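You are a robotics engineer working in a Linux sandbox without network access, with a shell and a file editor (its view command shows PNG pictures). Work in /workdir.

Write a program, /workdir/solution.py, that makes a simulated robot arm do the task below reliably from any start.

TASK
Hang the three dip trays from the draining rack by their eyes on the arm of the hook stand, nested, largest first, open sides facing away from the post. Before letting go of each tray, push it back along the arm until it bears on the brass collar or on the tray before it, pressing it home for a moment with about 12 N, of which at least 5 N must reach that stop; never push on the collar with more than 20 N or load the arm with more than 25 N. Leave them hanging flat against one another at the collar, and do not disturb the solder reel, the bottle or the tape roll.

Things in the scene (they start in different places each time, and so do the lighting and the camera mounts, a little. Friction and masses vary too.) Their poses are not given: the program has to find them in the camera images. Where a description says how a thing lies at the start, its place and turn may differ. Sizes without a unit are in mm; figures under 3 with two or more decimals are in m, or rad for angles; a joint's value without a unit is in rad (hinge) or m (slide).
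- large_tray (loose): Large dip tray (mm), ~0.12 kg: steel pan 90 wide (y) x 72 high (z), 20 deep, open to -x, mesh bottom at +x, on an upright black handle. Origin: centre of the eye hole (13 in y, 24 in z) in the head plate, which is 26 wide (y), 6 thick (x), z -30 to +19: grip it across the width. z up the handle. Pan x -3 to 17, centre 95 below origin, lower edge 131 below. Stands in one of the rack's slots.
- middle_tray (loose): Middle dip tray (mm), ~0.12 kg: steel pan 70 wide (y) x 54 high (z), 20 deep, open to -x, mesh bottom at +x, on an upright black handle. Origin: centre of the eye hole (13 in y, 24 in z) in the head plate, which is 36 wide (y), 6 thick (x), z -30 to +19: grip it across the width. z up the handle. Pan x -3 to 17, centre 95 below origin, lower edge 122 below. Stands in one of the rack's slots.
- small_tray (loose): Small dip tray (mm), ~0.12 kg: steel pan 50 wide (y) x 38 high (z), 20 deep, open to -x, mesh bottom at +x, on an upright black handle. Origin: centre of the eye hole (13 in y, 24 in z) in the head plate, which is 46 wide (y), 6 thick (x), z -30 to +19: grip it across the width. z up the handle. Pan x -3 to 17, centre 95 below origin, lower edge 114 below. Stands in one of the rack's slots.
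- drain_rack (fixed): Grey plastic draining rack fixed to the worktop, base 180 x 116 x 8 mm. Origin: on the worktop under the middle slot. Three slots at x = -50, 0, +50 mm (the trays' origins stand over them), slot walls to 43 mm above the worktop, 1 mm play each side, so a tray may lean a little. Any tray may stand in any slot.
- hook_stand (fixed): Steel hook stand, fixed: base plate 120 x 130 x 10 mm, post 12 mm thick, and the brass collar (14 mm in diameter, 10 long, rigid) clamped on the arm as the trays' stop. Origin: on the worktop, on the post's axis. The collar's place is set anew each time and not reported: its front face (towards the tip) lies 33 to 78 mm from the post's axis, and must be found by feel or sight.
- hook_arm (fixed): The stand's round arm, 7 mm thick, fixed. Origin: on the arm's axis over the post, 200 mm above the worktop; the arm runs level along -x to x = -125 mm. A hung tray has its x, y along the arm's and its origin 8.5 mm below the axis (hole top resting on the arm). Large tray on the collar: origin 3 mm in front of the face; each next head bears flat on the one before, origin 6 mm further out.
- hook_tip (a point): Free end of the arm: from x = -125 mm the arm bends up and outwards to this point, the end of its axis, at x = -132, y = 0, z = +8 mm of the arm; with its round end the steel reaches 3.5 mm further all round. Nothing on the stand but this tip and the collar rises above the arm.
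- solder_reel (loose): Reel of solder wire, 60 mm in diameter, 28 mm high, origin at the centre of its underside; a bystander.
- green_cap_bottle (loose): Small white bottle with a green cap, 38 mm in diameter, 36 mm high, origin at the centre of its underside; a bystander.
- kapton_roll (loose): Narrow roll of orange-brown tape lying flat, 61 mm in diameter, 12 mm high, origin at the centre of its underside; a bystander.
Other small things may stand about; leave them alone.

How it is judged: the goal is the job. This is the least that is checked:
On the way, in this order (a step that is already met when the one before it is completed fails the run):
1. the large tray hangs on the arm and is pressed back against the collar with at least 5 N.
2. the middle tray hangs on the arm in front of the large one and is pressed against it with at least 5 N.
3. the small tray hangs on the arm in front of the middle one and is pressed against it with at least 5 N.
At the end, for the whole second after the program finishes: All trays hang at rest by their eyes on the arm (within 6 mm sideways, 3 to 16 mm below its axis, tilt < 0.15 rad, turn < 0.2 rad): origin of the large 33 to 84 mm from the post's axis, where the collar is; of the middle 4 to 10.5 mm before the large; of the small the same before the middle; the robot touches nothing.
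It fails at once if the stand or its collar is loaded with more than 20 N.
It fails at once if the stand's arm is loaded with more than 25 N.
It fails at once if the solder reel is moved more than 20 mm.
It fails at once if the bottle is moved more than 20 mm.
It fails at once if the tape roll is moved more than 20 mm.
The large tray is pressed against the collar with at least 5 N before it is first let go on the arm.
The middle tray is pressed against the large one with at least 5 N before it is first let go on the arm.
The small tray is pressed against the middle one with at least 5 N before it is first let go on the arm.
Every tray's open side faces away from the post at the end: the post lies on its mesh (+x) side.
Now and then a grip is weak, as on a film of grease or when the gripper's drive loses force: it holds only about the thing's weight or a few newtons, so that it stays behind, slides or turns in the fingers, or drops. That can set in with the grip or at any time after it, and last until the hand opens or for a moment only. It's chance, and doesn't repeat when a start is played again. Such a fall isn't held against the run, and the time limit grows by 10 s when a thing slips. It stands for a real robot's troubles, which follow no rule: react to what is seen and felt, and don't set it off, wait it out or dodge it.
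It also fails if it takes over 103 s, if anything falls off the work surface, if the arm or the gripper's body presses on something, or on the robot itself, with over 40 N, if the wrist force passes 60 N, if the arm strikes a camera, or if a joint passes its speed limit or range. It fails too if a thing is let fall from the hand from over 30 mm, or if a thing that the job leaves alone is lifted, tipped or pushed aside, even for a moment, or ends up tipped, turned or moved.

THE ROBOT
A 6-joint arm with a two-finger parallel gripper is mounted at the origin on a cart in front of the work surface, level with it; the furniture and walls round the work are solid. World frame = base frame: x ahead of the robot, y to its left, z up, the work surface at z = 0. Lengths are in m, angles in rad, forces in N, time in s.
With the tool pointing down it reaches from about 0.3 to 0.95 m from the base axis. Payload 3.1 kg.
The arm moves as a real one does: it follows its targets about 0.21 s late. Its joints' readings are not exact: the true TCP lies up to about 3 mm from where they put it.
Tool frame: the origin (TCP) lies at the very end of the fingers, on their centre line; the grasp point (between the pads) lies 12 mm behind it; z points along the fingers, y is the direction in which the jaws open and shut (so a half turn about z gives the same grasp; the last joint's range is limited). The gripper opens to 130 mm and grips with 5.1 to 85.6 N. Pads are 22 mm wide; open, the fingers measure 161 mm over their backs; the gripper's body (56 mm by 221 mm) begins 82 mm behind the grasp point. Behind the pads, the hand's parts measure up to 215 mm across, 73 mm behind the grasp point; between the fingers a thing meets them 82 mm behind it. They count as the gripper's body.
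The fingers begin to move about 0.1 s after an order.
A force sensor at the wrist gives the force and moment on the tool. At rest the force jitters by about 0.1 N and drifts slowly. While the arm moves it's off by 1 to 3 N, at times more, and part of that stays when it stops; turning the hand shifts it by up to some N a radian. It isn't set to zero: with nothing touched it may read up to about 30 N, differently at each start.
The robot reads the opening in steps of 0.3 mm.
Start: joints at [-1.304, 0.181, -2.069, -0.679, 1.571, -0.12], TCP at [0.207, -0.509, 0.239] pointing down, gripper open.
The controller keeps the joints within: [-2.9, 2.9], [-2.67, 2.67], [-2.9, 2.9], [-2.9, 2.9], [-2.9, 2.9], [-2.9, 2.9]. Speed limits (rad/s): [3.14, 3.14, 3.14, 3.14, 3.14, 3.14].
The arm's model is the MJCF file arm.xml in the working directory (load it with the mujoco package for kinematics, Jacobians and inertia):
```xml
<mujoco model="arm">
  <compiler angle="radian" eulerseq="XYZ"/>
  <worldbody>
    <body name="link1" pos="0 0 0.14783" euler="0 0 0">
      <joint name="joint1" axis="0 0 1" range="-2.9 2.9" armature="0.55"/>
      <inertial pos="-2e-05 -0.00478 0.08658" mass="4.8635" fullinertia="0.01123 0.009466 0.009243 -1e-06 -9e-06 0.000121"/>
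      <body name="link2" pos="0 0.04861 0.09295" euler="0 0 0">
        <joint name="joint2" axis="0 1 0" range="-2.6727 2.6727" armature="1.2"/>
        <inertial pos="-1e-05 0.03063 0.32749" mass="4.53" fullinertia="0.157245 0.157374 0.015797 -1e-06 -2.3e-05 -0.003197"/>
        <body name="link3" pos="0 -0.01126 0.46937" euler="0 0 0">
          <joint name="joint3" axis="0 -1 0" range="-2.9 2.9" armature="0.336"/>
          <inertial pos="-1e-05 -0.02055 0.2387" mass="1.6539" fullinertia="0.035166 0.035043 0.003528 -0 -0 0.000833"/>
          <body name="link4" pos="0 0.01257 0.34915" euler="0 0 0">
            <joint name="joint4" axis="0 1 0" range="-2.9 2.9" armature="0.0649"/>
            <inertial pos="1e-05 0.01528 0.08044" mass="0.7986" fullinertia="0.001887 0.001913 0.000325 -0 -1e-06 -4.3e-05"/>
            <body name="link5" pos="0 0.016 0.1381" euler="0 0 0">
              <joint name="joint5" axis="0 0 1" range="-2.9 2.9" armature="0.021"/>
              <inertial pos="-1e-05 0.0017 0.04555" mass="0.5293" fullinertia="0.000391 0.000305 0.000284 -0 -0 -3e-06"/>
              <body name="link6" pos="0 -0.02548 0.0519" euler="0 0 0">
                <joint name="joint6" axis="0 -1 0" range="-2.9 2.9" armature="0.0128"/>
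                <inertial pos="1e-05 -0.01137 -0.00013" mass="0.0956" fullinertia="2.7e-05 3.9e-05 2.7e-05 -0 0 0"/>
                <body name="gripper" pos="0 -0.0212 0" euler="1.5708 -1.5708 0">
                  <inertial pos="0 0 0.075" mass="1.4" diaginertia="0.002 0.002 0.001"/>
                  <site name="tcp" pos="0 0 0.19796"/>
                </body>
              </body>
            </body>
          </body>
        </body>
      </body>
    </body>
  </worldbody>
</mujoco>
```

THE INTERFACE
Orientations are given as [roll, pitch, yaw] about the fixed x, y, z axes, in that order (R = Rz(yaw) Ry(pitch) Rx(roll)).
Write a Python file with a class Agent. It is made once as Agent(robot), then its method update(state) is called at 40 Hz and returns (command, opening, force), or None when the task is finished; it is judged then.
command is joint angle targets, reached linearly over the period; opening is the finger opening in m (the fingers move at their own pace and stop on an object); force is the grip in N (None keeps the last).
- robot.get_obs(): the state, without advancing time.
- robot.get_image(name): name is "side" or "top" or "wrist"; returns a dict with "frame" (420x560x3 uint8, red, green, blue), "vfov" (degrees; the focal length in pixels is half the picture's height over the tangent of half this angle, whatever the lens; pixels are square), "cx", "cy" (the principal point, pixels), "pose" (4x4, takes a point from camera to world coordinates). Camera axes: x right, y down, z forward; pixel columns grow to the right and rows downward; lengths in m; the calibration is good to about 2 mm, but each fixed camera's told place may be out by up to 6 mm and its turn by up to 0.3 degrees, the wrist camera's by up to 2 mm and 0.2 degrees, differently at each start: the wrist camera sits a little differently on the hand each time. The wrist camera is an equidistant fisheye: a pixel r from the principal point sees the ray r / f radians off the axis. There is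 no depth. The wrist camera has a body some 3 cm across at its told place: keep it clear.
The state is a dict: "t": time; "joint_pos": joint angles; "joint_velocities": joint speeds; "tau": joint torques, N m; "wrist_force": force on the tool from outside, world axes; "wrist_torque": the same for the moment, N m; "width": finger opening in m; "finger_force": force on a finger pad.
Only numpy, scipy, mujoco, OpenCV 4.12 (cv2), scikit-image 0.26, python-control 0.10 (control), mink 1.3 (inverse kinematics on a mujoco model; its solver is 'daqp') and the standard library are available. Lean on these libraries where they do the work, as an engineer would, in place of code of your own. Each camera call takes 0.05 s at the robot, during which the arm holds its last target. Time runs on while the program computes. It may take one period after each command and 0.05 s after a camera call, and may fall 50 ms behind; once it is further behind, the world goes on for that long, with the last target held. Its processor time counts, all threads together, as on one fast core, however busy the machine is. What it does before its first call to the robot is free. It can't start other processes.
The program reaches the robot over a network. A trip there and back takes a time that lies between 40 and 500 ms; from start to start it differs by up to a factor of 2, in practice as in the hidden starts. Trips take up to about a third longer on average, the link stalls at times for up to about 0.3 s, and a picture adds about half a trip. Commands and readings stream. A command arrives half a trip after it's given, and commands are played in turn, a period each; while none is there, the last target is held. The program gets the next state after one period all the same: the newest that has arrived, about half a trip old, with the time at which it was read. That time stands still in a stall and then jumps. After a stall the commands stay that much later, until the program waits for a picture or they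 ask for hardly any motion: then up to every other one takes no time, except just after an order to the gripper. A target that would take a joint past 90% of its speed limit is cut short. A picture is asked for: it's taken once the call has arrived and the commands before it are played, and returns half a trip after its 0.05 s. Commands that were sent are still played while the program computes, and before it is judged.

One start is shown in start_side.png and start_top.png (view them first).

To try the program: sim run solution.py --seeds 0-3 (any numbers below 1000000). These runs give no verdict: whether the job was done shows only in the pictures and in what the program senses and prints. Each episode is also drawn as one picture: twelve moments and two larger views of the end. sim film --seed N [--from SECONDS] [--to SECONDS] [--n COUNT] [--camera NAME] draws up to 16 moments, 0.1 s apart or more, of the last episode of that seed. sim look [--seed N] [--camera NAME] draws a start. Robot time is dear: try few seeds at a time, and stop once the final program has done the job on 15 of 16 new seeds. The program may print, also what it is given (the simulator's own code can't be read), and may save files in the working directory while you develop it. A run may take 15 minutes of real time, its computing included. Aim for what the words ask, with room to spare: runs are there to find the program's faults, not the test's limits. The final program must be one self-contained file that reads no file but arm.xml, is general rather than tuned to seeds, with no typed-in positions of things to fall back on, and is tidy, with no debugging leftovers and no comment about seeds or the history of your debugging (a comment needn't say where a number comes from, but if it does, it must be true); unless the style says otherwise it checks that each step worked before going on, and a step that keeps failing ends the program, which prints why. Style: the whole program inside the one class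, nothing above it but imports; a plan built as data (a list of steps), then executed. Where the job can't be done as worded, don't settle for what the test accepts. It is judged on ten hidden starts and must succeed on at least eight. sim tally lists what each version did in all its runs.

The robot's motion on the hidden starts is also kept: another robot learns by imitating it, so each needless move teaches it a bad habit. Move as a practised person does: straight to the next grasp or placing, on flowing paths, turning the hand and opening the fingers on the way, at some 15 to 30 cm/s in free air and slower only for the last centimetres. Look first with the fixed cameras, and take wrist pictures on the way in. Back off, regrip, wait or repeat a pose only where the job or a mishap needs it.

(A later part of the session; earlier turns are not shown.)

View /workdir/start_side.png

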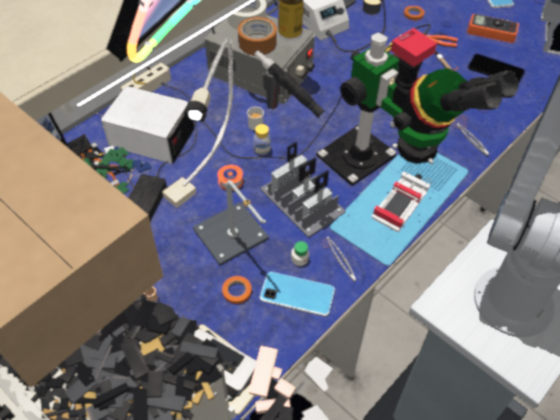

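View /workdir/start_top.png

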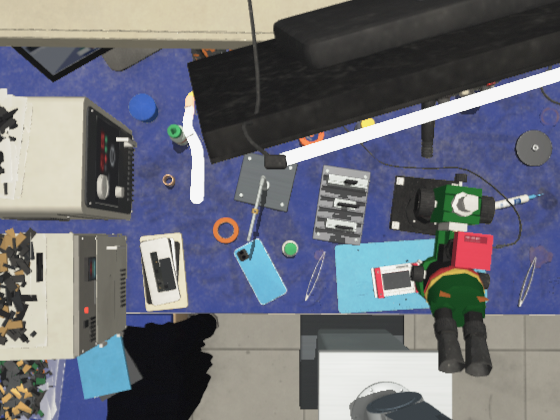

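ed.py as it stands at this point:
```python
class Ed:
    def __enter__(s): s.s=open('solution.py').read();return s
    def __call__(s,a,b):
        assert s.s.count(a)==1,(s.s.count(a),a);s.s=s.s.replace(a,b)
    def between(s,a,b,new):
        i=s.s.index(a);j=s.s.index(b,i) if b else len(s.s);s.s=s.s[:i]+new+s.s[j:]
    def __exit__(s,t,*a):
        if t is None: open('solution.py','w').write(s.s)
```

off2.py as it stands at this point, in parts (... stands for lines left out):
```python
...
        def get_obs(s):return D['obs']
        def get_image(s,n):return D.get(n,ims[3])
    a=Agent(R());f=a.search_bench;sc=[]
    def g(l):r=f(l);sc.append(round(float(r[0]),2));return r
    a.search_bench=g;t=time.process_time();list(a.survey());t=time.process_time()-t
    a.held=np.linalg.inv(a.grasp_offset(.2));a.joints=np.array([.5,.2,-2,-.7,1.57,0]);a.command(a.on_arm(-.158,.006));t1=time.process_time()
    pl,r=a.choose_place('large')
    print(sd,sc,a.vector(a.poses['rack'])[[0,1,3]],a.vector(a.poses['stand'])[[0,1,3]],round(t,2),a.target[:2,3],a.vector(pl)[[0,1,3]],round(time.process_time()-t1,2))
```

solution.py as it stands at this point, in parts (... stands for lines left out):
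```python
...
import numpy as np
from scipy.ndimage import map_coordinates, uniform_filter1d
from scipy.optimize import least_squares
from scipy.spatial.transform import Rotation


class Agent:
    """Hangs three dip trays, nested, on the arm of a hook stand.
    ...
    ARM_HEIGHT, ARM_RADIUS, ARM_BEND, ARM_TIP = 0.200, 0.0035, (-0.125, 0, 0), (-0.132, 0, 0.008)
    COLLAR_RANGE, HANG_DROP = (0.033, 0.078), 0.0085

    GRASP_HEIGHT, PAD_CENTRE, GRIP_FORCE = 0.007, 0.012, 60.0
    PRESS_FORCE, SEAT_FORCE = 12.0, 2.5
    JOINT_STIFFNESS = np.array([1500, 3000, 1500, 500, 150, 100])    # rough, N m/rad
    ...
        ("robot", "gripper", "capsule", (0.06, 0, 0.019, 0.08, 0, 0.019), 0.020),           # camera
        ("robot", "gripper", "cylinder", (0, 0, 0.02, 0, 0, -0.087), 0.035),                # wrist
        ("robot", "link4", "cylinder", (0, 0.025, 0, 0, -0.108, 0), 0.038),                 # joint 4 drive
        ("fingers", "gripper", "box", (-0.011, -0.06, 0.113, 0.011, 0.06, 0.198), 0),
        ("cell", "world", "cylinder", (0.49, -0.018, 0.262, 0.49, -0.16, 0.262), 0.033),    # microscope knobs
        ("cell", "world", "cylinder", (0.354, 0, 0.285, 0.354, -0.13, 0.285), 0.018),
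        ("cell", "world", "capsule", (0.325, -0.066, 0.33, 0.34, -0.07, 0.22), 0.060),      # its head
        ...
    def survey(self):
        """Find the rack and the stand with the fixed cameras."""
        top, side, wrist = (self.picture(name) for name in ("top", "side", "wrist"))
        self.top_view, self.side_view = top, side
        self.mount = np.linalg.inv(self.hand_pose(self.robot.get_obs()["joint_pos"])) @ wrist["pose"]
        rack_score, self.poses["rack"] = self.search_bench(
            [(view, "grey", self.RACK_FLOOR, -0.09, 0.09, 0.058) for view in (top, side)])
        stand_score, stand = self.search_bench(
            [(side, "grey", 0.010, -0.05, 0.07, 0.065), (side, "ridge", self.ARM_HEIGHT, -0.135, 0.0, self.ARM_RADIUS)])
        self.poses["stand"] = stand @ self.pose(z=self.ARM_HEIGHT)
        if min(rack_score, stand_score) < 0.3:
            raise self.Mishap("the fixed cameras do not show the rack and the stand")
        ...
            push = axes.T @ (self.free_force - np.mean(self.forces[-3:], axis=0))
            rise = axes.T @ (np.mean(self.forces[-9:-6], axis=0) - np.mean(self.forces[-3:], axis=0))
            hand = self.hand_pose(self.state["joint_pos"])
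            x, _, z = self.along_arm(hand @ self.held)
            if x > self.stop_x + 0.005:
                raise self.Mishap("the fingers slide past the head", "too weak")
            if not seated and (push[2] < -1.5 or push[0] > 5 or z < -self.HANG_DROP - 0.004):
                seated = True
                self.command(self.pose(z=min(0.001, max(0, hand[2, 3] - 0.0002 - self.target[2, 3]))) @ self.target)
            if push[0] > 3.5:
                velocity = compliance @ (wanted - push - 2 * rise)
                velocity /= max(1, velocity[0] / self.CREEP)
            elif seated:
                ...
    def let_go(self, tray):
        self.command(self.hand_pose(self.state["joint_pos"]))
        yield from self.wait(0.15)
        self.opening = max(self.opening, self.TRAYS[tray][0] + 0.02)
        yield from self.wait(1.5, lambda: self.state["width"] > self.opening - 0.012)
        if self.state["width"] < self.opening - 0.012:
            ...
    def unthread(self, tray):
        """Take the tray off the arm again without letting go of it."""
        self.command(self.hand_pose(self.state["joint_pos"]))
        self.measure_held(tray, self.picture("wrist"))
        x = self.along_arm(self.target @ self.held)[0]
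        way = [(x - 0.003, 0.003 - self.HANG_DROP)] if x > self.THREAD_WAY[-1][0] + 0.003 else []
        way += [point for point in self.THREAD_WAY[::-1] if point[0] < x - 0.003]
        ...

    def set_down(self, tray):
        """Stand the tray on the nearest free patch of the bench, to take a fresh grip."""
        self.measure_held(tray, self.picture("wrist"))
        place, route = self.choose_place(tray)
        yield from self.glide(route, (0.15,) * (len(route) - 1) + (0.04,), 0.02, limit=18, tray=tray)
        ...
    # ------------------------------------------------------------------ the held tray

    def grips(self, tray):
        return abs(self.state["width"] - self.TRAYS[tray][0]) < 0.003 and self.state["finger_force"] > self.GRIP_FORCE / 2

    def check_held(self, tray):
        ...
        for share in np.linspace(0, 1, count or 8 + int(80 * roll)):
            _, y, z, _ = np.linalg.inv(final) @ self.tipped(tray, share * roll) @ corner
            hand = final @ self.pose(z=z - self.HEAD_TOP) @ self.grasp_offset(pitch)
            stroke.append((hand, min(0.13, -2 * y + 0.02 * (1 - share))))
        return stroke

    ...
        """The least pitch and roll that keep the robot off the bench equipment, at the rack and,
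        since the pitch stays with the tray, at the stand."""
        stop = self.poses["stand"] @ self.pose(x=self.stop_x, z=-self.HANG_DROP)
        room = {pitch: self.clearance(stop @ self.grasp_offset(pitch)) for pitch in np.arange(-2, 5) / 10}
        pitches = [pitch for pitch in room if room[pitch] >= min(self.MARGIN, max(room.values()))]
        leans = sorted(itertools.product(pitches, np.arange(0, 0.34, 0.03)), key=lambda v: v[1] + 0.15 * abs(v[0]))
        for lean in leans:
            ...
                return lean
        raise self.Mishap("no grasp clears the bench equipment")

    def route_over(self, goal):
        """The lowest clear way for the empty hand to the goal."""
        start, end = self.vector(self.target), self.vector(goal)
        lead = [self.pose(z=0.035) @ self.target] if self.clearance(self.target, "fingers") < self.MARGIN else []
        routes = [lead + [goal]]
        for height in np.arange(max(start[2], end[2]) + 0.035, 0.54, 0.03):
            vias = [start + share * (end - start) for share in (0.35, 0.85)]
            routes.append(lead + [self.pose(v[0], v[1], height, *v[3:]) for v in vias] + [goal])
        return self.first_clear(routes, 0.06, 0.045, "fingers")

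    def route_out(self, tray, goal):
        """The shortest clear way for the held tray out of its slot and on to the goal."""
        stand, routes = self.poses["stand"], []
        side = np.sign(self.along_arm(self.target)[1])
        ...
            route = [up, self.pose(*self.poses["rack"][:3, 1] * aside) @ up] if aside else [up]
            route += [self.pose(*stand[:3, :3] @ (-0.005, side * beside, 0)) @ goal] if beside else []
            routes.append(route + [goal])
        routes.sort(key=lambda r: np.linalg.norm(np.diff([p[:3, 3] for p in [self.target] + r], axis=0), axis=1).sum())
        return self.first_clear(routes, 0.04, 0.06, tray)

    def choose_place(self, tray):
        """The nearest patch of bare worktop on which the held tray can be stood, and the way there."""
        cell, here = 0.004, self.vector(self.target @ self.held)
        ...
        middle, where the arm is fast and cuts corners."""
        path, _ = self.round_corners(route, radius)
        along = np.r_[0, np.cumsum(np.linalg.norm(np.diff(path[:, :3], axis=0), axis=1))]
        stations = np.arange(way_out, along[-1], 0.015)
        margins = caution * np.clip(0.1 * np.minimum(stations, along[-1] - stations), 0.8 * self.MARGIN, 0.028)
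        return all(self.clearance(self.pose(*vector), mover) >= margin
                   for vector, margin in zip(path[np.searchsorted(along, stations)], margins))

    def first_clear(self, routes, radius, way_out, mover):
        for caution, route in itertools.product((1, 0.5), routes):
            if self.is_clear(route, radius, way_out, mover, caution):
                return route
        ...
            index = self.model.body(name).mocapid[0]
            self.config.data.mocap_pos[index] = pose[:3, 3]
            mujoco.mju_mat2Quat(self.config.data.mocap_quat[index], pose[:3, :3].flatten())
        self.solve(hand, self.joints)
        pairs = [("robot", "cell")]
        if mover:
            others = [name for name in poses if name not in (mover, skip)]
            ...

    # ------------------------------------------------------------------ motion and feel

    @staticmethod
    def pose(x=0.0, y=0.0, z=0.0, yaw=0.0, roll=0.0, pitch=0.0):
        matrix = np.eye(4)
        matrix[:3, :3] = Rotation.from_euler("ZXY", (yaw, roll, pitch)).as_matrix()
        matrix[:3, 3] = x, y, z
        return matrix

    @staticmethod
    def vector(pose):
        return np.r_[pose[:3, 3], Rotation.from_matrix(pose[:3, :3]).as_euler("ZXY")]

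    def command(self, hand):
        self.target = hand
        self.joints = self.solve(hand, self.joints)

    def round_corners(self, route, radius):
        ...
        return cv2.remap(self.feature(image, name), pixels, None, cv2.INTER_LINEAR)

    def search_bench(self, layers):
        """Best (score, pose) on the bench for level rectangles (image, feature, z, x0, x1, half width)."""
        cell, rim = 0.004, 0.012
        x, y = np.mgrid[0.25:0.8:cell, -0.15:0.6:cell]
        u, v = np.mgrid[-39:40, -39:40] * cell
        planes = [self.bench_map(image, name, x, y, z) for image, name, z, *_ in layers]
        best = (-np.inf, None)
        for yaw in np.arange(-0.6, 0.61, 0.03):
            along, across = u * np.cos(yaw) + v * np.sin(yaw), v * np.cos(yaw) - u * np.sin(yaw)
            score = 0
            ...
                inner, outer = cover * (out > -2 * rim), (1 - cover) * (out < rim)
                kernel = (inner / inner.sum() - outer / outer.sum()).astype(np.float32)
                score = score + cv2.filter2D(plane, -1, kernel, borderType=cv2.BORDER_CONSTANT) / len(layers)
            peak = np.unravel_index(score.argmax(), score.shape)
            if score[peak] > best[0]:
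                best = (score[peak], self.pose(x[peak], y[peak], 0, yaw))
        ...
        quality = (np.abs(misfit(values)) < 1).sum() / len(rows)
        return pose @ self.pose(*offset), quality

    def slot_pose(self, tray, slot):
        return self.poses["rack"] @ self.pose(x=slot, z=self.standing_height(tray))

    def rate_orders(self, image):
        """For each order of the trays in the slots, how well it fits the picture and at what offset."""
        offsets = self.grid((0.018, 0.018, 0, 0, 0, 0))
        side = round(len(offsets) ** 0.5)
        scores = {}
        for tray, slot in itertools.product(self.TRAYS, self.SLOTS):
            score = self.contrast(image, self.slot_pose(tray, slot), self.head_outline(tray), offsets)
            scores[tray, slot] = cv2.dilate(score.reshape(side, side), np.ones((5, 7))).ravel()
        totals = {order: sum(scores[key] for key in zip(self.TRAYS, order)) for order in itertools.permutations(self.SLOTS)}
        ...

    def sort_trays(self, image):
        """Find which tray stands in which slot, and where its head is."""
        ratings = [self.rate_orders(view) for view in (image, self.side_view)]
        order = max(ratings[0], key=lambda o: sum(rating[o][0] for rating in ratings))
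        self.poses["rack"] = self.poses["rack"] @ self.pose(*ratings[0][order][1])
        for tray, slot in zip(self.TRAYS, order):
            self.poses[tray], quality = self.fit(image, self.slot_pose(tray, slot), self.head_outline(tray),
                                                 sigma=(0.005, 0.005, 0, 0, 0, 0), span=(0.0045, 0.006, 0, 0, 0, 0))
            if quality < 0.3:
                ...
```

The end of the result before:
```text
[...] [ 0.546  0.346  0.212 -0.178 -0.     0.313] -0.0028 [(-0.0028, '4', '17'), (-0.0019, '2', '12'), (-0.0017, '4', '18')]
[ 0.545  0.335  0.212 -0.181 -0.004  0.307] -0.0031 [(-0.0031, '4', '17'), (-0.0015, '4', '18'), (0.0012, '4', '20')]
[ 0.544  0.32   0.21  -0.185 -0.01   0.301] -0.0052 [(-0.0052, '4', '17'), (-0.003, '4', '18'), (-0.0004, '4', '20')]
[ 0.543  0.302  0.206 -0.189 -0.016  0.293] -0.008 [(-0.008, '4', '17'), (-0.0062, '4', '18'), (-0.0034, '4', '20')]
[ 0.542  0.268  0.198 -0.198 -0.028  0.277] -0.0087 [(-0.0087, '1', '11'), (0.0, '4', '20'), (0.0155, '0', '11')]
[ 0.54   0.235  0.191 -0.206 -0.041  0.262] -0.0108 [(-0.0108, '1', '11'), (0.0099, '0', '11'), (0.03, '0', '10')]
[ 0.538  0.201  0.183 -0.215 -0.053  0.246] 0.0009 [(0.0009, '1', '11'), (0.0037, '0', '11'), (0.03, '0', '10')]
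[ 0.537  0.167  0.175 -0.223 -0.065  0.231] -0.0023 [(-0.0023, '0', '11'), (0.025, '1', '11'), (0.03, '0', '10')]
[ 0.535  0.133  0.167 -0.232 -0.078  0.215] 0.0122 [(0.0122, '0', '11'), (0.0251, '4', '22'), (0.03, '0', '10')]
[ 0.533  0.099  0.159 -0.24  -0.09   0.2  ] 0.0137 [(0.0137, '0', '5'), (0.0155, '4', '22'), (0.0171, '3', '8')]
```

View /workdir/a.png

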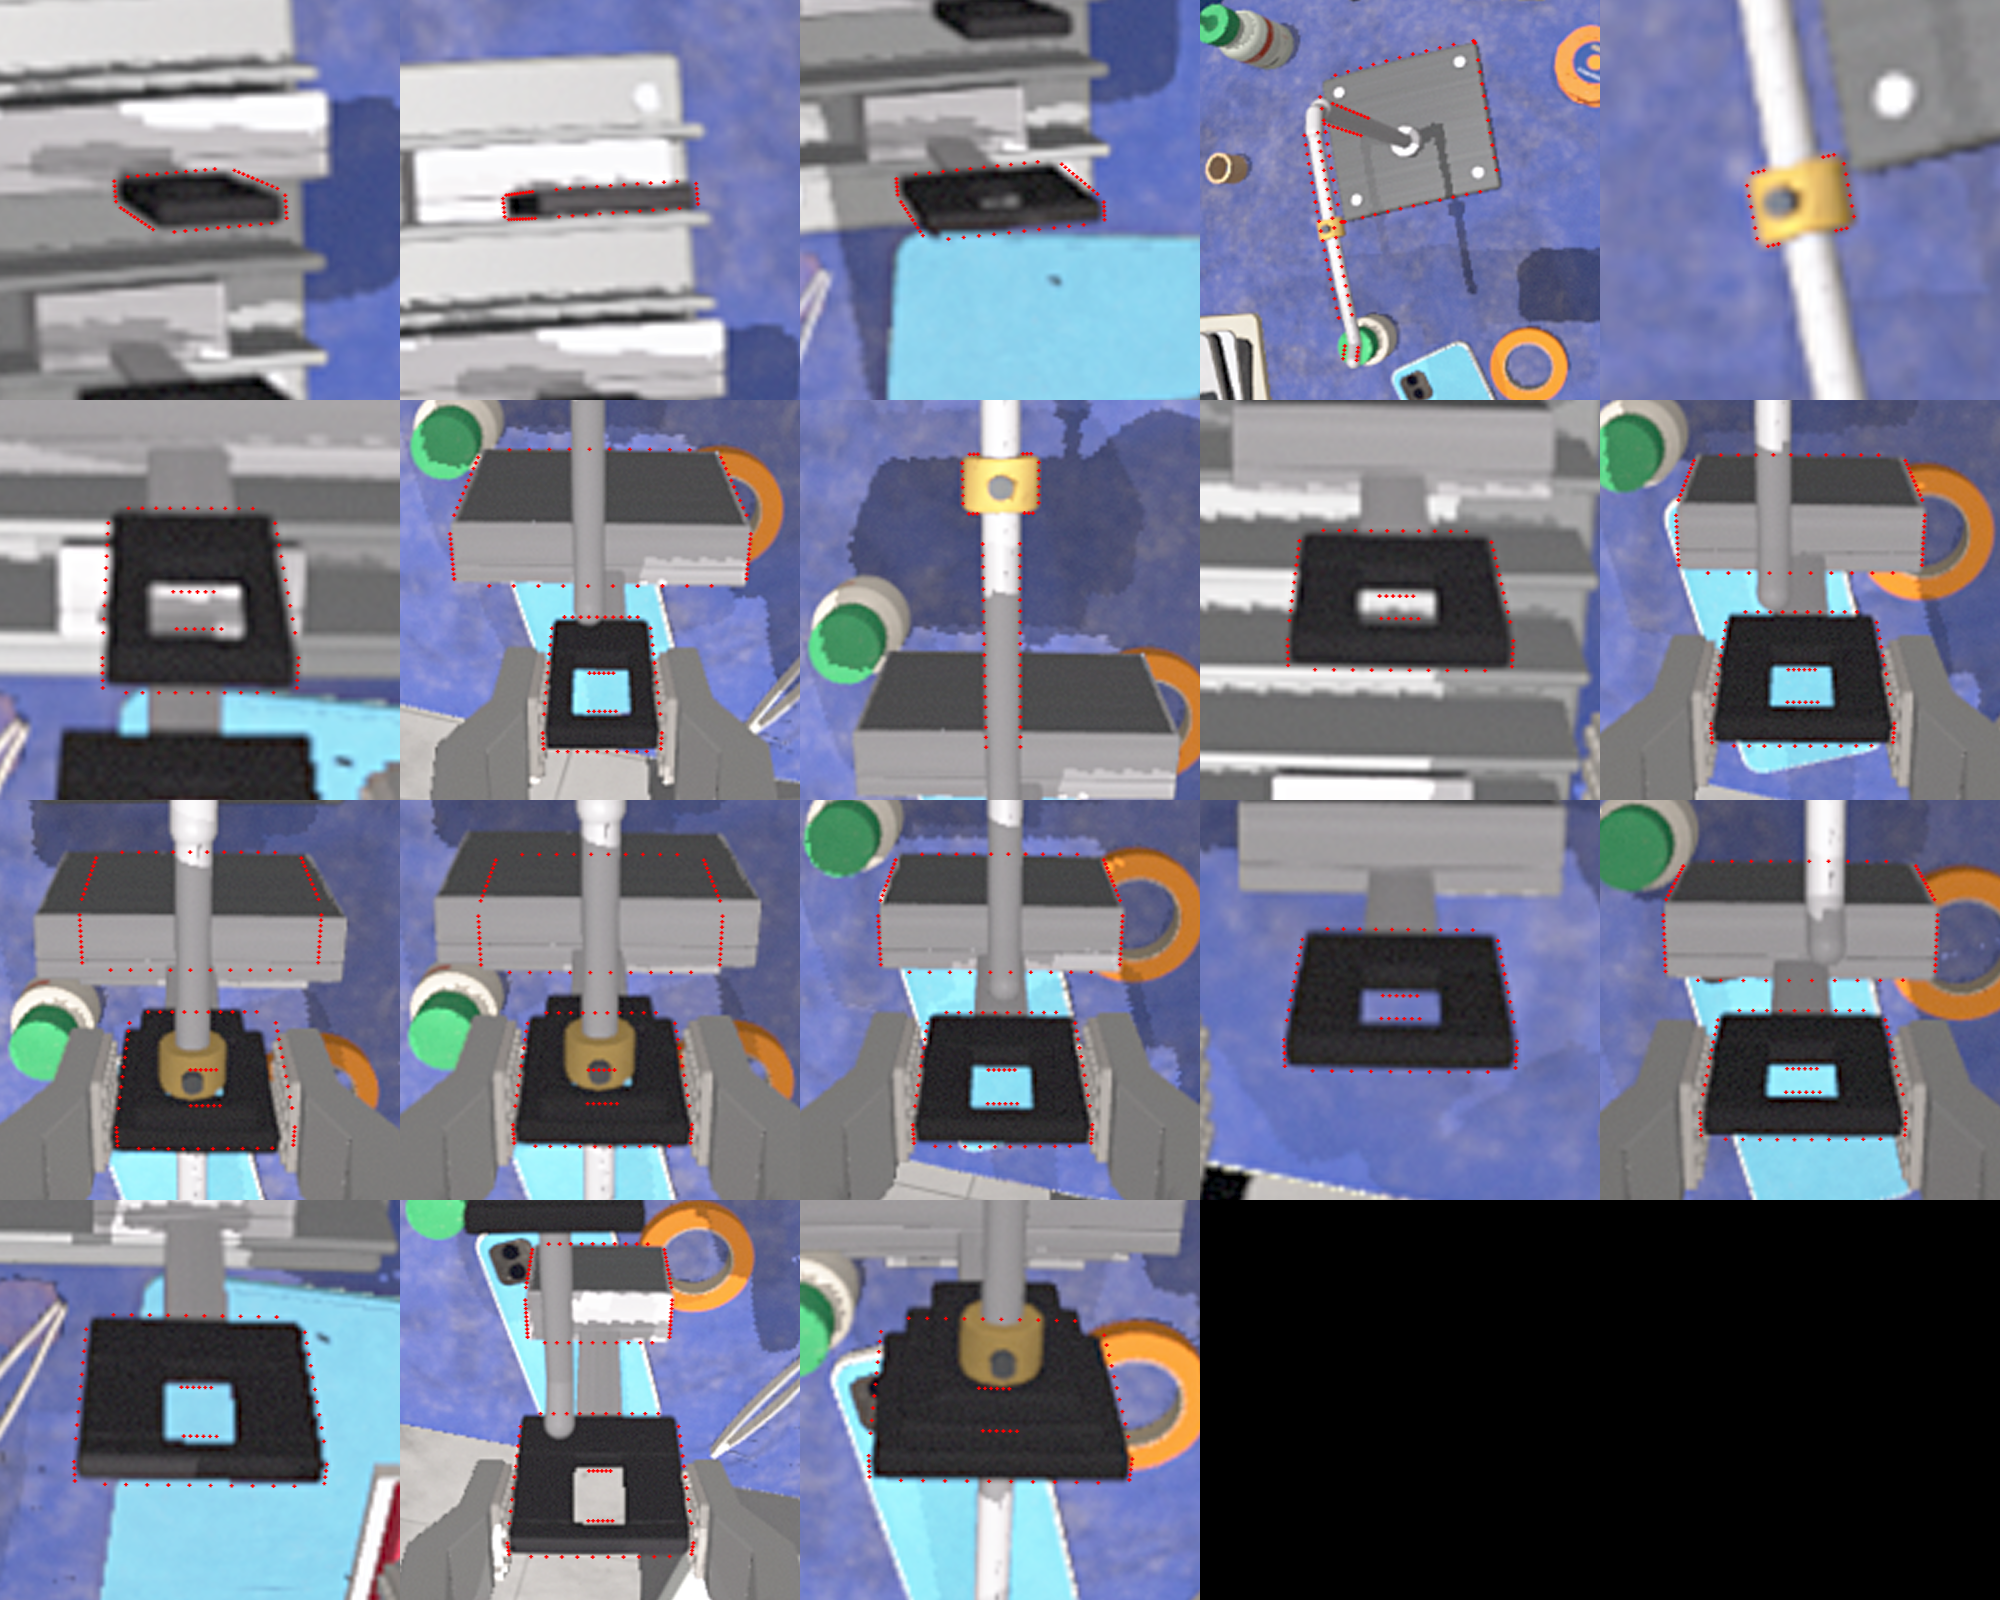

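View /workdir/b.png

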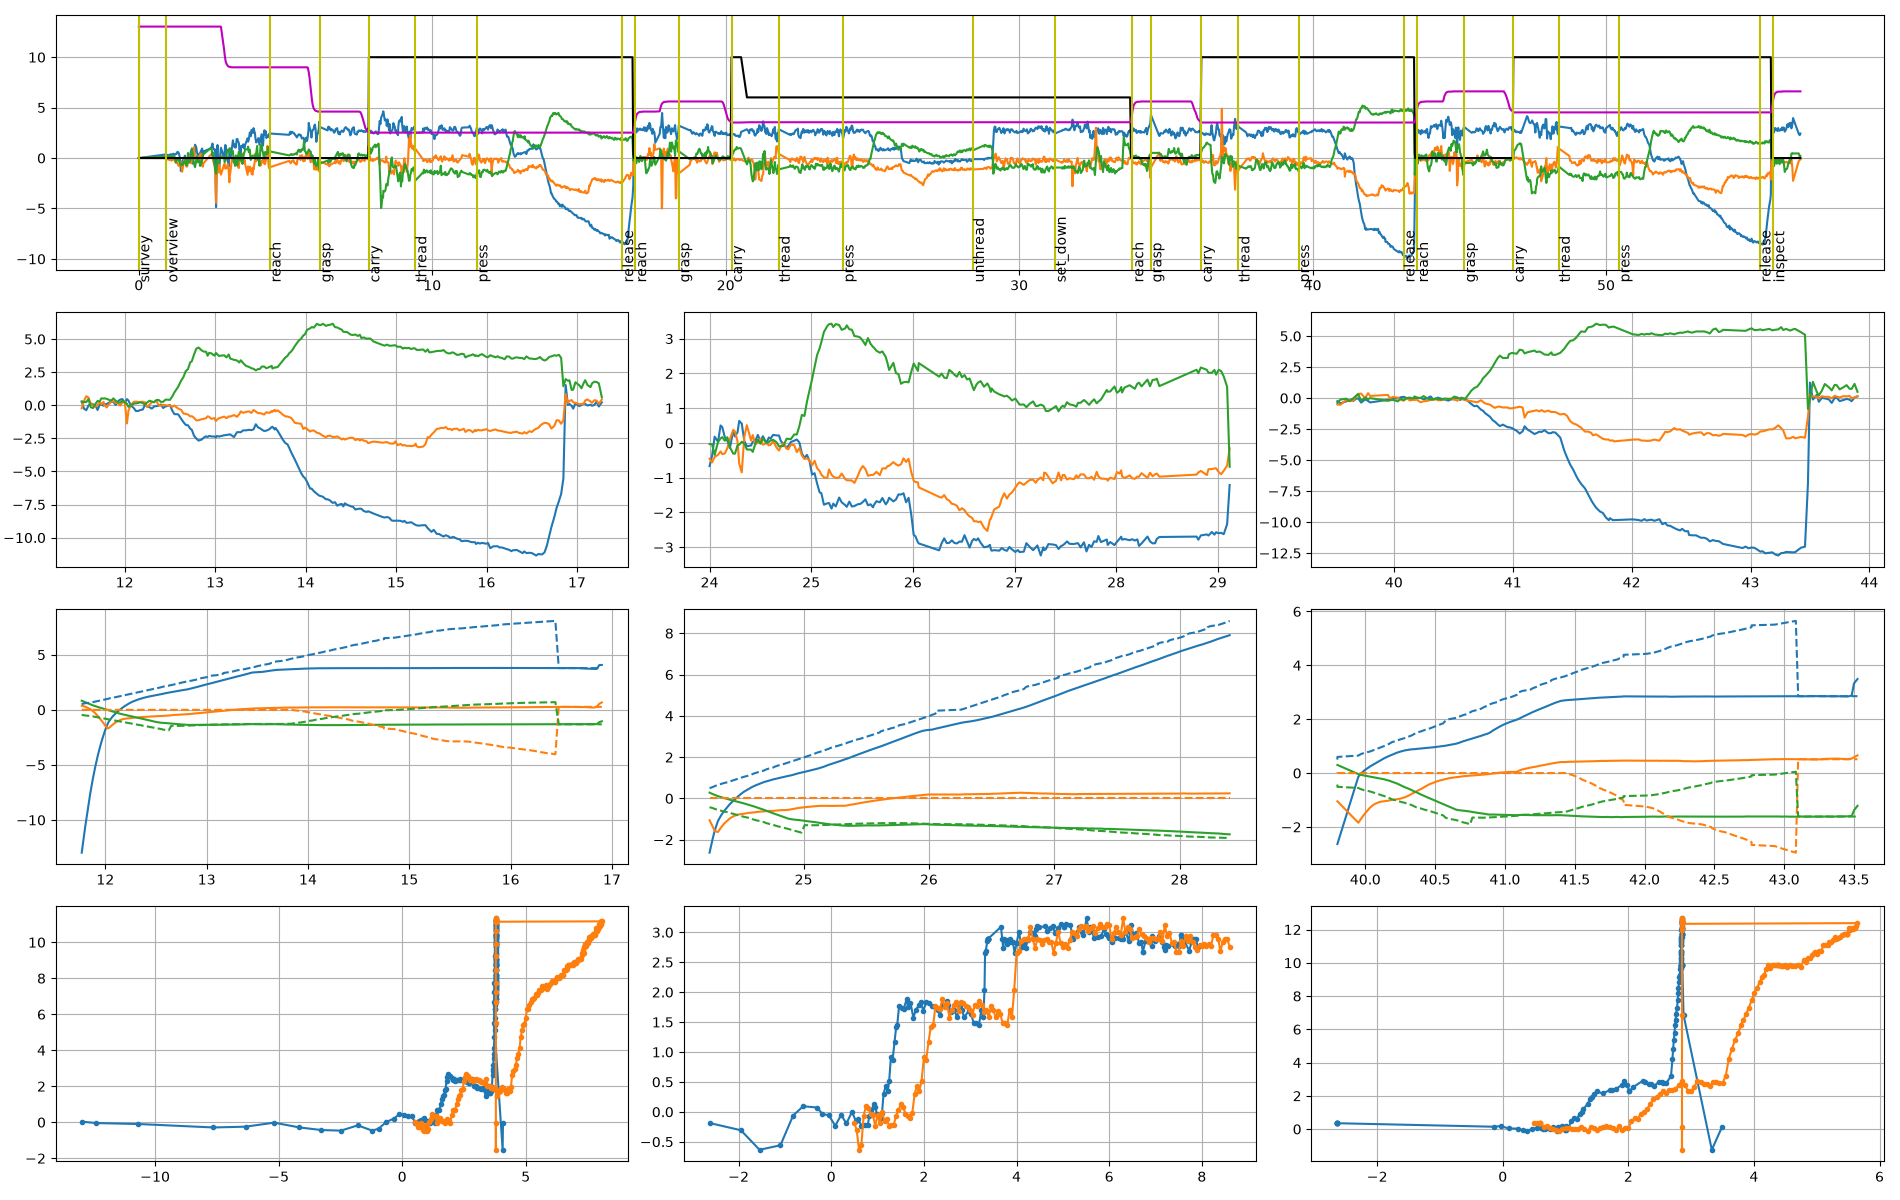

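```bash
cd /workdir; python - <<'E'
from ed import Ed
with Ed() as rep:
    rep('''        ("fingers", "gripper", "box", (-0.011, -0.06, 0.113, 0.011, 0.06, 0.198), 0),
''','''        ("fingers", "gripper", "box", (-0.011, -0.01, 0.15, 0.011, 0.01, 0.198), 0),        # moved with the jaws
        ("fingers", "gripper", "box", (-0.011, -0.01, 0.15, 0.011, 0.01, 0.198), 0),
        ("fingers", "gripper", "box", (-0.013, -0.08, 0.113, 0.013, 0.08, 0.15), 0),
''')
    rep('''        self.solve(hand, self.joints)
        pairs''','''        jaw = max(self.opening, self.TRAYS[skip][0] + self.PLAY if skip else 0) / 2 + 0.01
        self.model.geom_pos[self.groups["fingers"][:2], 1] = jaw, -jaw
        self.solve(hand, self.joints)
        pairs''')
    rep('GRASP_HEIGHT, PAD_CENTRE, GRIP_FORCE = 0.007, 0.012, 60.0','GRASP_HEIGHT, PAD_CENTRE, PLAY, GRIP_FORCE = 0.007, 0.012, 0.026, 60.0')
    rep('self.TRAYS[tray][0] + 0.02)','self.TRAYS[tray][0] + self.PLAY)')
    rep('-2 * y + 0.02 * (1 - share)','-2 * y + self.PLAY * (1 - share)')
    rep('> self.GRIP_FORCE / 2','> 0.8 * self.GRIP_FORCE')
    rep('''        room = {pitch: self.clearance(stop @ self.grasp_offset(pitch)) for pitch in np.arange(-2, 5) / 10}
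''','''        room = {pitch: min(self.clearance(shift @ stop @ self.grasp_offset(pitch)) for shift in (np.eye(4), self.LEAVE))
                for pitch in np.arange(-2, 5) / 10}
'''.replace('(np.eye(4), self.LEAVE)','(self.pose(), self.pose(z=0.03))'))
    rep.between('    def route_over(','    def route_out(','''    def route_over(self, goal):
        """The shortest clear way for the empty hand to the goal."""
        start, end = self.vector(self.target), self.vector(goal)
        lead = [self.pose(z=0.04) @ self.target] if self.clearance(self.target, "fingers") < 2 * self.MARGIN else []
        routes = [[goal], lead + [goal]]
        for height, back in itertools.product(np.arange(max(start[2], end[2]) + 0.04, 0.54, 0.025), (0, 0.04, 0.08)):
            vias = [start + share * (end - start) for share in (0.35, 0.85)]
            vias = [self.pose(via[0] - back, via[1], height, *via[3:]) for via in vias]
            routes += [lead + vias + [goal], lead + vias[:1] + [goal]]
        return self.shortest_clear(routes, 0.06, 0.01, "fingers")

''')
    rep.between('        routes.sort(key','    def choose_place','''        return self.shortest_clear(routes, 0.04, 0.06, tray)

''')
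    rep('''    def first_clear(self, routes, radius, way_out, mover):
''','''    def shortest_clear(self, routes, radius, way_out, mover):
        routes.sort(key=lambda route: np.linalg.norm(np.diff([pose[:3, 3] for pose in [self.target, *route]], axis=0), axis=1).sum())
''')
    rep('''        stations = np.arange(way_out, along[-1], 0.015)
''','''        stations = np.arange(way_out, along[-1], 0.012)
        stations = np.concatenate([stations[first::5] for first in (2, 0, 4, 1, 3)])    # coarse to fine
''')
    rep('0.8 * self.MARGIN, 0.028)','0.7 * self.MARGIN, 0.028)')
    rep('''        self.measure_held(tray, self.picture("wrist"))
        x = self''','''        x = self''')
    rep('''            x, _, z = self.along_arm(hand @ self.held)
            if x > self.stop_x + 0.005:
''','''            x, y, z = self.along_arm(hand @ self.held)
            if x > self.stop_x + 0.005:
                self.held = np.linalg.inv(hand) @ self.poses["stand"] @ self.pose(self.stop_x, y, -self.HANG_DROP)
''')
    rep('velocity = compliance @ (wanted - push - 2 * rise)','velocity = 1.7 * compliance @ (wanted - push - 2 * rise)')
    rep('''        rack_score, self.poses["rack"] = self.search_bench(
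            [(view, "grey", self.RACK_FLOOR, -0.09, 0.09, 0.058) for view in (top, side)])
        stand_score, stand = self.search_bench(
            [(side, "grey", 0.010, -0.05, 0.07, 0.065), (side, "ridge", self.ARM_HEIGHT, -0.135, 0.0, self.ARM_RADIUS)])
''','''        slabs = self.search_bench([(view, "grey", self.RACK_FLOOR, -0.09, 0.09, 0.058) for view in (top, side)])
        rated = [(score, rack, self.rate_orders(side, rack)) for score, rack in slabs]
        rack_score, self.poses["rack"], self.side_rating = max(rated, key=lambda r: r[0] + max(v[0] for v in r[2].values()))
        stand_score, stand = self.search_bench(
            [(side, "grey", 0.010, -0.05, 0.07, 0.065), (side, "ridge", self.ARM_HEIGHT, -0.135, 0.0, self.ARM_RADIUS)])[0]
''')
    rep('        self.top_view, self.side_view = top, side\n','        self.top_view = top\n')
    rep('"""Best (score, pose) on the bench for level rectangles (image, feature, z, x0, x1, half width)."""','"""The best few (score, pose) on the bench for level rectangles (image, feature, z, x0, x1, half width)."""')
    rep('''        best = (-np.inf, None)
        for yaw in np.arange(-0.6, 0.61, 0.03):''','''        yaws, scores = np.arange(-0.6, 0.61, 0.03), []
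        for yaw in yaws:''')
    rep.between('            peak = np.unravel_index','    @staticmethod\n    def edge','''            scores.append(score)
        best = np.max(scores, axis=0)
        peaks = peak_local_max(best, min_distance=20, threshold_rel=0.7, exclude_border=False, num_peaks=3)
        return [(best[i, j], self.pose(x[i, j], y[i, j], 0, yaws[np.argmax([score[i, j] for score in scores])])) for i, j in peaks]

''')
    rep('from scipy.spatial.transform import Rotation\n','from scipy.spatial.transform import Rotation\nfrom skimage.feature import peak_local_max\n')
    rep('''    def slot_pose(self, tray, slot):
        return self.poses["rack"] @''','''    def slot_pose(self, rack, tray, slot):
        return rack @''')
    rep('def rate_orders(self, image):','def rate_orders(self, image, rack):')
    rep('self.contrast(image, self.slot_pose(tray, slot)','self.contrast(image, self.slot_pose(rack, tray, slot)')
    rep('''        ratings = [self.rate_orders(view) for view in (image, self.side_view)]
        order = max(ratings[0], key=lambda o: sum(rating[o][0] for rating in ratings))
        self.poses["rack"] = self.poses["rack"] @ self.pose(*ratings[0][order][1])
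''','''        rating = self.rate_orders(image, self.poses["rack"])
        order = max(rating, key=lambda order: rating[order][0] + self.side_rating[order][0])
        rack = self.poses["rack"] = self.poses["rack"] @ self.pose(*rating[order][1])
''')
    rep('self.fit(image, self.slot_pose(tray, slot)','self.fit(image, self.slot_pose(rack, tray, slot)')
E
sed -i 's/def g(l):r=f(l);sc.append(round(float(r\[0\]),2));return r/def g(l):r=f(l);sc.append([round(float(x[0]),2) for x in r]);return r/; s/print(sd,sc,/print(sd,sc,round(max(v[0] for v in a.side_rating.values()),2),/' off2.py; python off2.py
cat > mc.py <<'E'
import numpy as np,time,sys
from solution import Agent
np.set_printoptions(precision=3,suppress=True,linewidth=160)
q0=np.array([-1.304,0.181,-2.069,-0.679,1.571,-0.12])
class R:
    def get_obs(s):return dict(t=0,joint_pos=q0,width=.13,wrist_force=np.zeros(3))
def go(a,r):
    for p in r:a.command(p)
def ln(a,r):return np.linalg.norm(np.diff([p[:3,3] for p in [a.target,*r]],axis=0),axis=1).sum()/np.linalg.norm((a.target-r[-1])[:3,3])
T=[];rolls=[];half=0;Ls=[]
for k in range(int(sys.argv[1]),int(sys.argv[2])):
    g=np.random.default_rng(k);a=Agent(R());P=a.poses
    P['rack']=a.pose(g.uniform(.475,.545),g.uniform(.075,.18),0,g.uniform(-.3,.3))
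    while 1:
        P['stand']=a.pose(g.uniform(.545,.62),g.uniform(.24,.405),.2,g.uniform(-.27,.27))
        if P['stand'][1,3]-P['rack'][1,3]>.15:break
    a.stop_x=-g.uniform(.033,.078)-.003
    ic=a.is_clear;used=[]
    def w(r,ra,wo,m,c):
        o=ic(r,ra,wo,m,c)
        if o:used.append(c)
        return o
    a.is_clear=w;st=''
    try:
        rack,stand=a.vector(P['rack']),a.vector(P['stand']);st='view'
        t=time.process_time();go(a,a.route_over(a.pose(rack[0]-.045,max(.19,.6*rack[1]+.4*stand[1]),.32,rack[3]/2)));T.append((time.process_time()-t,st));a.opening=.09
        for tr,sl in zip(a.TRAYS,g.permutation(a.SLOTS)):P[tr]=P['rack']@a.pose(sl,g.uniform(-.005,.005),a.standing_height(tr))
        for tr in a.TRAYS:
            st='reach '+tr;t=time.process_time();a.lean[tr]=a.choose_lean(tr);s=a.grasp_stroke(tr);r=a.route_over(a.pose(z=.045)@s[0][0]);T.append((time.process_time()-t,st));Ls.append((ln(a,r),st));go(a,r);rolls.append(a.lean[tr][1])
            go(a,[s[-1][0]]);a.held=np.linalg.inv(a.grasp_offset(a.lean[tr][0]));a.opening=0
            st='out '+tr;t=time.process_time();r=a.route_out(tr,a.on_arm(-.158,.006));T.append((time.process_time()-t,st));Ls.append((ln(a,r),st));go(a,r)
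            go(a,[a.on_arm(a.stop_x,-.0085)]);c=a.clearance(a.target)
            if c<.005:print(k,'tight at stop',tr,round(c,4),a.vector(P['stand']),a.stop_x,a.lean[tr])
            P[tr]=a.target@a.held;a.stop_x-=.006;a.hung.append(tr);a.opening=a.TRAYS[tr][0]+a.PLAY
        half+=min(used)<1
    except Agent.Mishap as e:print(k,st,e,a.vector(P['rack']),a.vector(P['stand']),a.stop_x,a.lean)
for n in('view','reach','out'):print(n,np.percentile([t for t,s in T if s.startswith(n)],[50,90,100]),np.percentile([t for t,s in Ls if s.startswith(n)] or [0],[50,90,100]))
print('half',half,np.percentile(rolls,[50,75,90,97,100]))
E
for i in 0 1 2 3; do python mc.py $((i*40)) $((i*40+40)) > mc$i.log & done; wait; cat mc?.log
```

```text
0 [[0.64, 0.53], [0.76]] 1.58 [ 0.514  0.086 -0.3  ] [ 0.558  0.25  -0.24 ] 0.41 [0.402 0.288] [ 0.412  0.42  -0.4  ] 0.02
1 [[0.73, 0.61], [0.73]] 1.55 [0.514 0.118 0.27 ] [ 0.55   0.322 -0.06 ] 0.4 [0.39  0.332] [ 0.34  0.42 -0.4 ] 0.02
2 [[0.65, 0.59], [0.76]] 1.58 [ 0.498  0.09  -0.24 ] [ 0.582  0.358 -0.06 ] 0.4 [0.422 0.368] [ 0.352  0.42  -0.4  ] 0.03
3 [[0.73, 0.57], [0.73]] 1.26 [0.486 0.082 0.03 ] [ 0.582  0.358 -0.24 ] 0.41 [0.426 0.396] [ 0.34   0.408 -0.2  ] 0.03
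4 [[0.77, 0.58], [0.75]] 1.08 [0.494 0.114 0.09 ] [0.542 0.398 0.18 ] 0.41 [0.384 0.369] [0.316 0.408 0.2  ] 0.02
5 [[0.79, 0.6], [0.69]] 1.7 [ 0.522  0.122 -0.12 ] [0.594 0.354 0.09 ] 0.4 [0.434 0.34 ] [ 0.412  0.42  -0.4  ] 0.04
6 [[0.72, 0.56], [0.76]] 1.64 [ 0.514  0.158 -0.09 ] [0.582 0.358 0.09 ] 0.41 [0.422 0.344] [ 0.34   0.408 -0.4  ] 0.02
7 [[0.63, 0.61], [0.7]] 0.91 [ 0.542  0.098 -0.24 ] [ 0.59   0.358 -0.18 ] 0.4 [0.432 0.387] [ 0.352  0.42  -0.4  ] 0.04
8 [[0.74, 0.56], [0.65]] 0.97 [0.494 0.126 0.18 ] [0.57 0.35 0.3 ] 0.4 [0.417 0.303] [0.424 0.42  1.2  ] 0.06
9 [[0.62, 0.59], [0.71]] 1.08 [0.514 0.174 0.18 ] [ 0.546  0.406 -0.06 ] 0.4 [0.386 0.416] [0.484 0.288 1.2  ] 0.05
10 [[0.6, 0.59], [0.68]] 0.86 [ 0.526  0.174 -0.21 ] [0.554 0.386 0.24 ] 0.4 [0.398 0.348] [ 0.34  0.42 -0.  ] 0.02
11 [[0.62, 0.54], [0.61]] 1.02 [ 0.49   0.114 -0.27 ] [ 0.622  0.382 -0.21 ] 0.4 [0.465 0.415] [ 0.424  0.444 -0.4  ] 0.04
view [0.122 0.129 0.147] [0. 0. 0.]
reach [0.021 0.032 0.044] [1.214 1.323 1.56 ]
out [0.015 0.038 0.131] [1.253 1.464 1.838]
half 2 [0.    0.06  0.09  0.193 0.21 ]
41 reach middle no grasp clears the bench equipment [ 0.542  0.156  0.    -0.224  0.     0.   ] [ 0.607  0.38   0.2   -0.081  0.     0.   ] -0.06501341556219568 {'large': (np.float64(0.0), np.float64(0.0))}
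55 out middle there is no clear route [ 0.533  0.166  0.    -0.169  0.     0.   ] [0.562 0.321 0.2   0.137 0.    0.   ] -0.07369045917059855 {'large': (np.float64(-0.2), np.float64(0.12)), 'middle': (np.float64(0.0), np.float64(0.0))}
64 reach small no grasp clears the bench equipment [ 0.541  0.13   0.    -0.261  0.     0.   ] [ 0.569  0.382  0.2   -0.224  0.     0.   ] -0.09234143625108167 {'large': (np.float64(0.2), np.float64(0.0)), 'middle': (np.float64(0.3), np.float64(0.0))}
66 reach middle no grasp clears the bench equipment [ 0.54   0.148  0.    -0.256  0.     0.   ] [0.592 0.318 0.2   0.188 0.    0.   ] -0.04662727197048327 {'large': (np.float64(0.1), np.float64(0.0))}
view [0.122 0.13  0.142] [0. 0. 0.]
reach [0.02  0.034 0.049] [1.199 1.377 1.624]
out [0.016 0.03  0.195] [1.249 1.379 1.852]
half 2 [0.    0.06  0.15  0.198 0.24 ]
82 reach large no grasp clears the bench equipment [ 0.545  0.165  0.    -0.169  0.     0.   ] [ 0.556  0.325  0.2   -0.076  0.     0.   ] -0.07481981896226002 {}
89 out middle there is no clear route [0.515 0.156 0.    0.139 0.    0.   ] [0.546 0.329 0.2   0.217 0.    0.   ] -0.07702056392089132 {'large': (np.float64(0.2), np.float64(0.0)), 'middle': (np.float64(0.0), np.float64(0.0))}
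98 reach small no grasp clears the bench equipment [ 0.541  0.164  0.    -0.257  0.     0.   ] [0.615 0.35  0.2   0.036 0.    0.   ] -0.060444057725572 {'large': (np.float64(0.0), np.float64(0.0)), 'middle': (np.float64(0.0), np.float64(0.0))}
104 out middle there is no clear route [ 0.534  0.148  0.    -0.17   0.     0.   ] [0.554 0.302 0.2   0.137 0.    0.   ] -0.07508345827013002 {'large': (np.float64(0.1), np.float64(0.0)), 'middle': (np.float64(-0.2), np.float64(0.18))}
108 reach large no grasp clears the bench equipment [ 0.535  0.141  0.    -0.229  0.     0.   ] [ 0.581  0.387  0.2   -0.032  0.     0.   ] -0.06382048886324625 {}
118 reach large no grasp clears the bench equipment [ 0.54   0.173  0.    -0.133  0.     0.   ] [ 0.561  0.328  0.2   -0.25   0.     0.   ] -0.06626905330685914 {}
view [0.116 0.129 0.142] [0. 0. 0.]
reach [0.023 0.036 0.048] [1.205 1.435 1.562]
out [0.012 0.03  0.119] [1.255 1.378 2.02 ]
half 1 [0.    0.09  0.15  0.204 0.24 ]
133 reach large no grasp clears the bench equipment [ 0.543  0.129  0.    -0.083  0.     0.   ] [ 0.588  0.339  0.2   -0.142  0.     0.   ] -0.07302504054844967 {}
141 reach small no grasp clears the bench equipment [ 0.527  0.18   0.    -0.299  0.     0.   ] [ 0.603  0.361  0.2   -0.052  0.     0.   ] -0.051677583364705425 {'large': (np.float64(0.0), np.float64(0.0)), 'middle': (np.float64(0.0), np.float64(0.0))}
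153 reach middle no grasp clears the bench equipment [ 0.54   0.132  0.    -0.233  0.     0.   ] [0.609 0.303 0.2   0.243 0.    0.   ] -0.059349781983894866 {'large': (np.float64(-0.2), np.float64(0.03))}
view [0.12  0.133 0.147] [0. 0. 0.]
reach [0.022 0.034 0.046] [1.202 1.344 1.55 ]
out [0.011 0.027 0.19 ] [1.247 1.349 2.237]
half 1 [0.   0.09 0.18 0.21 0.3 ]
```

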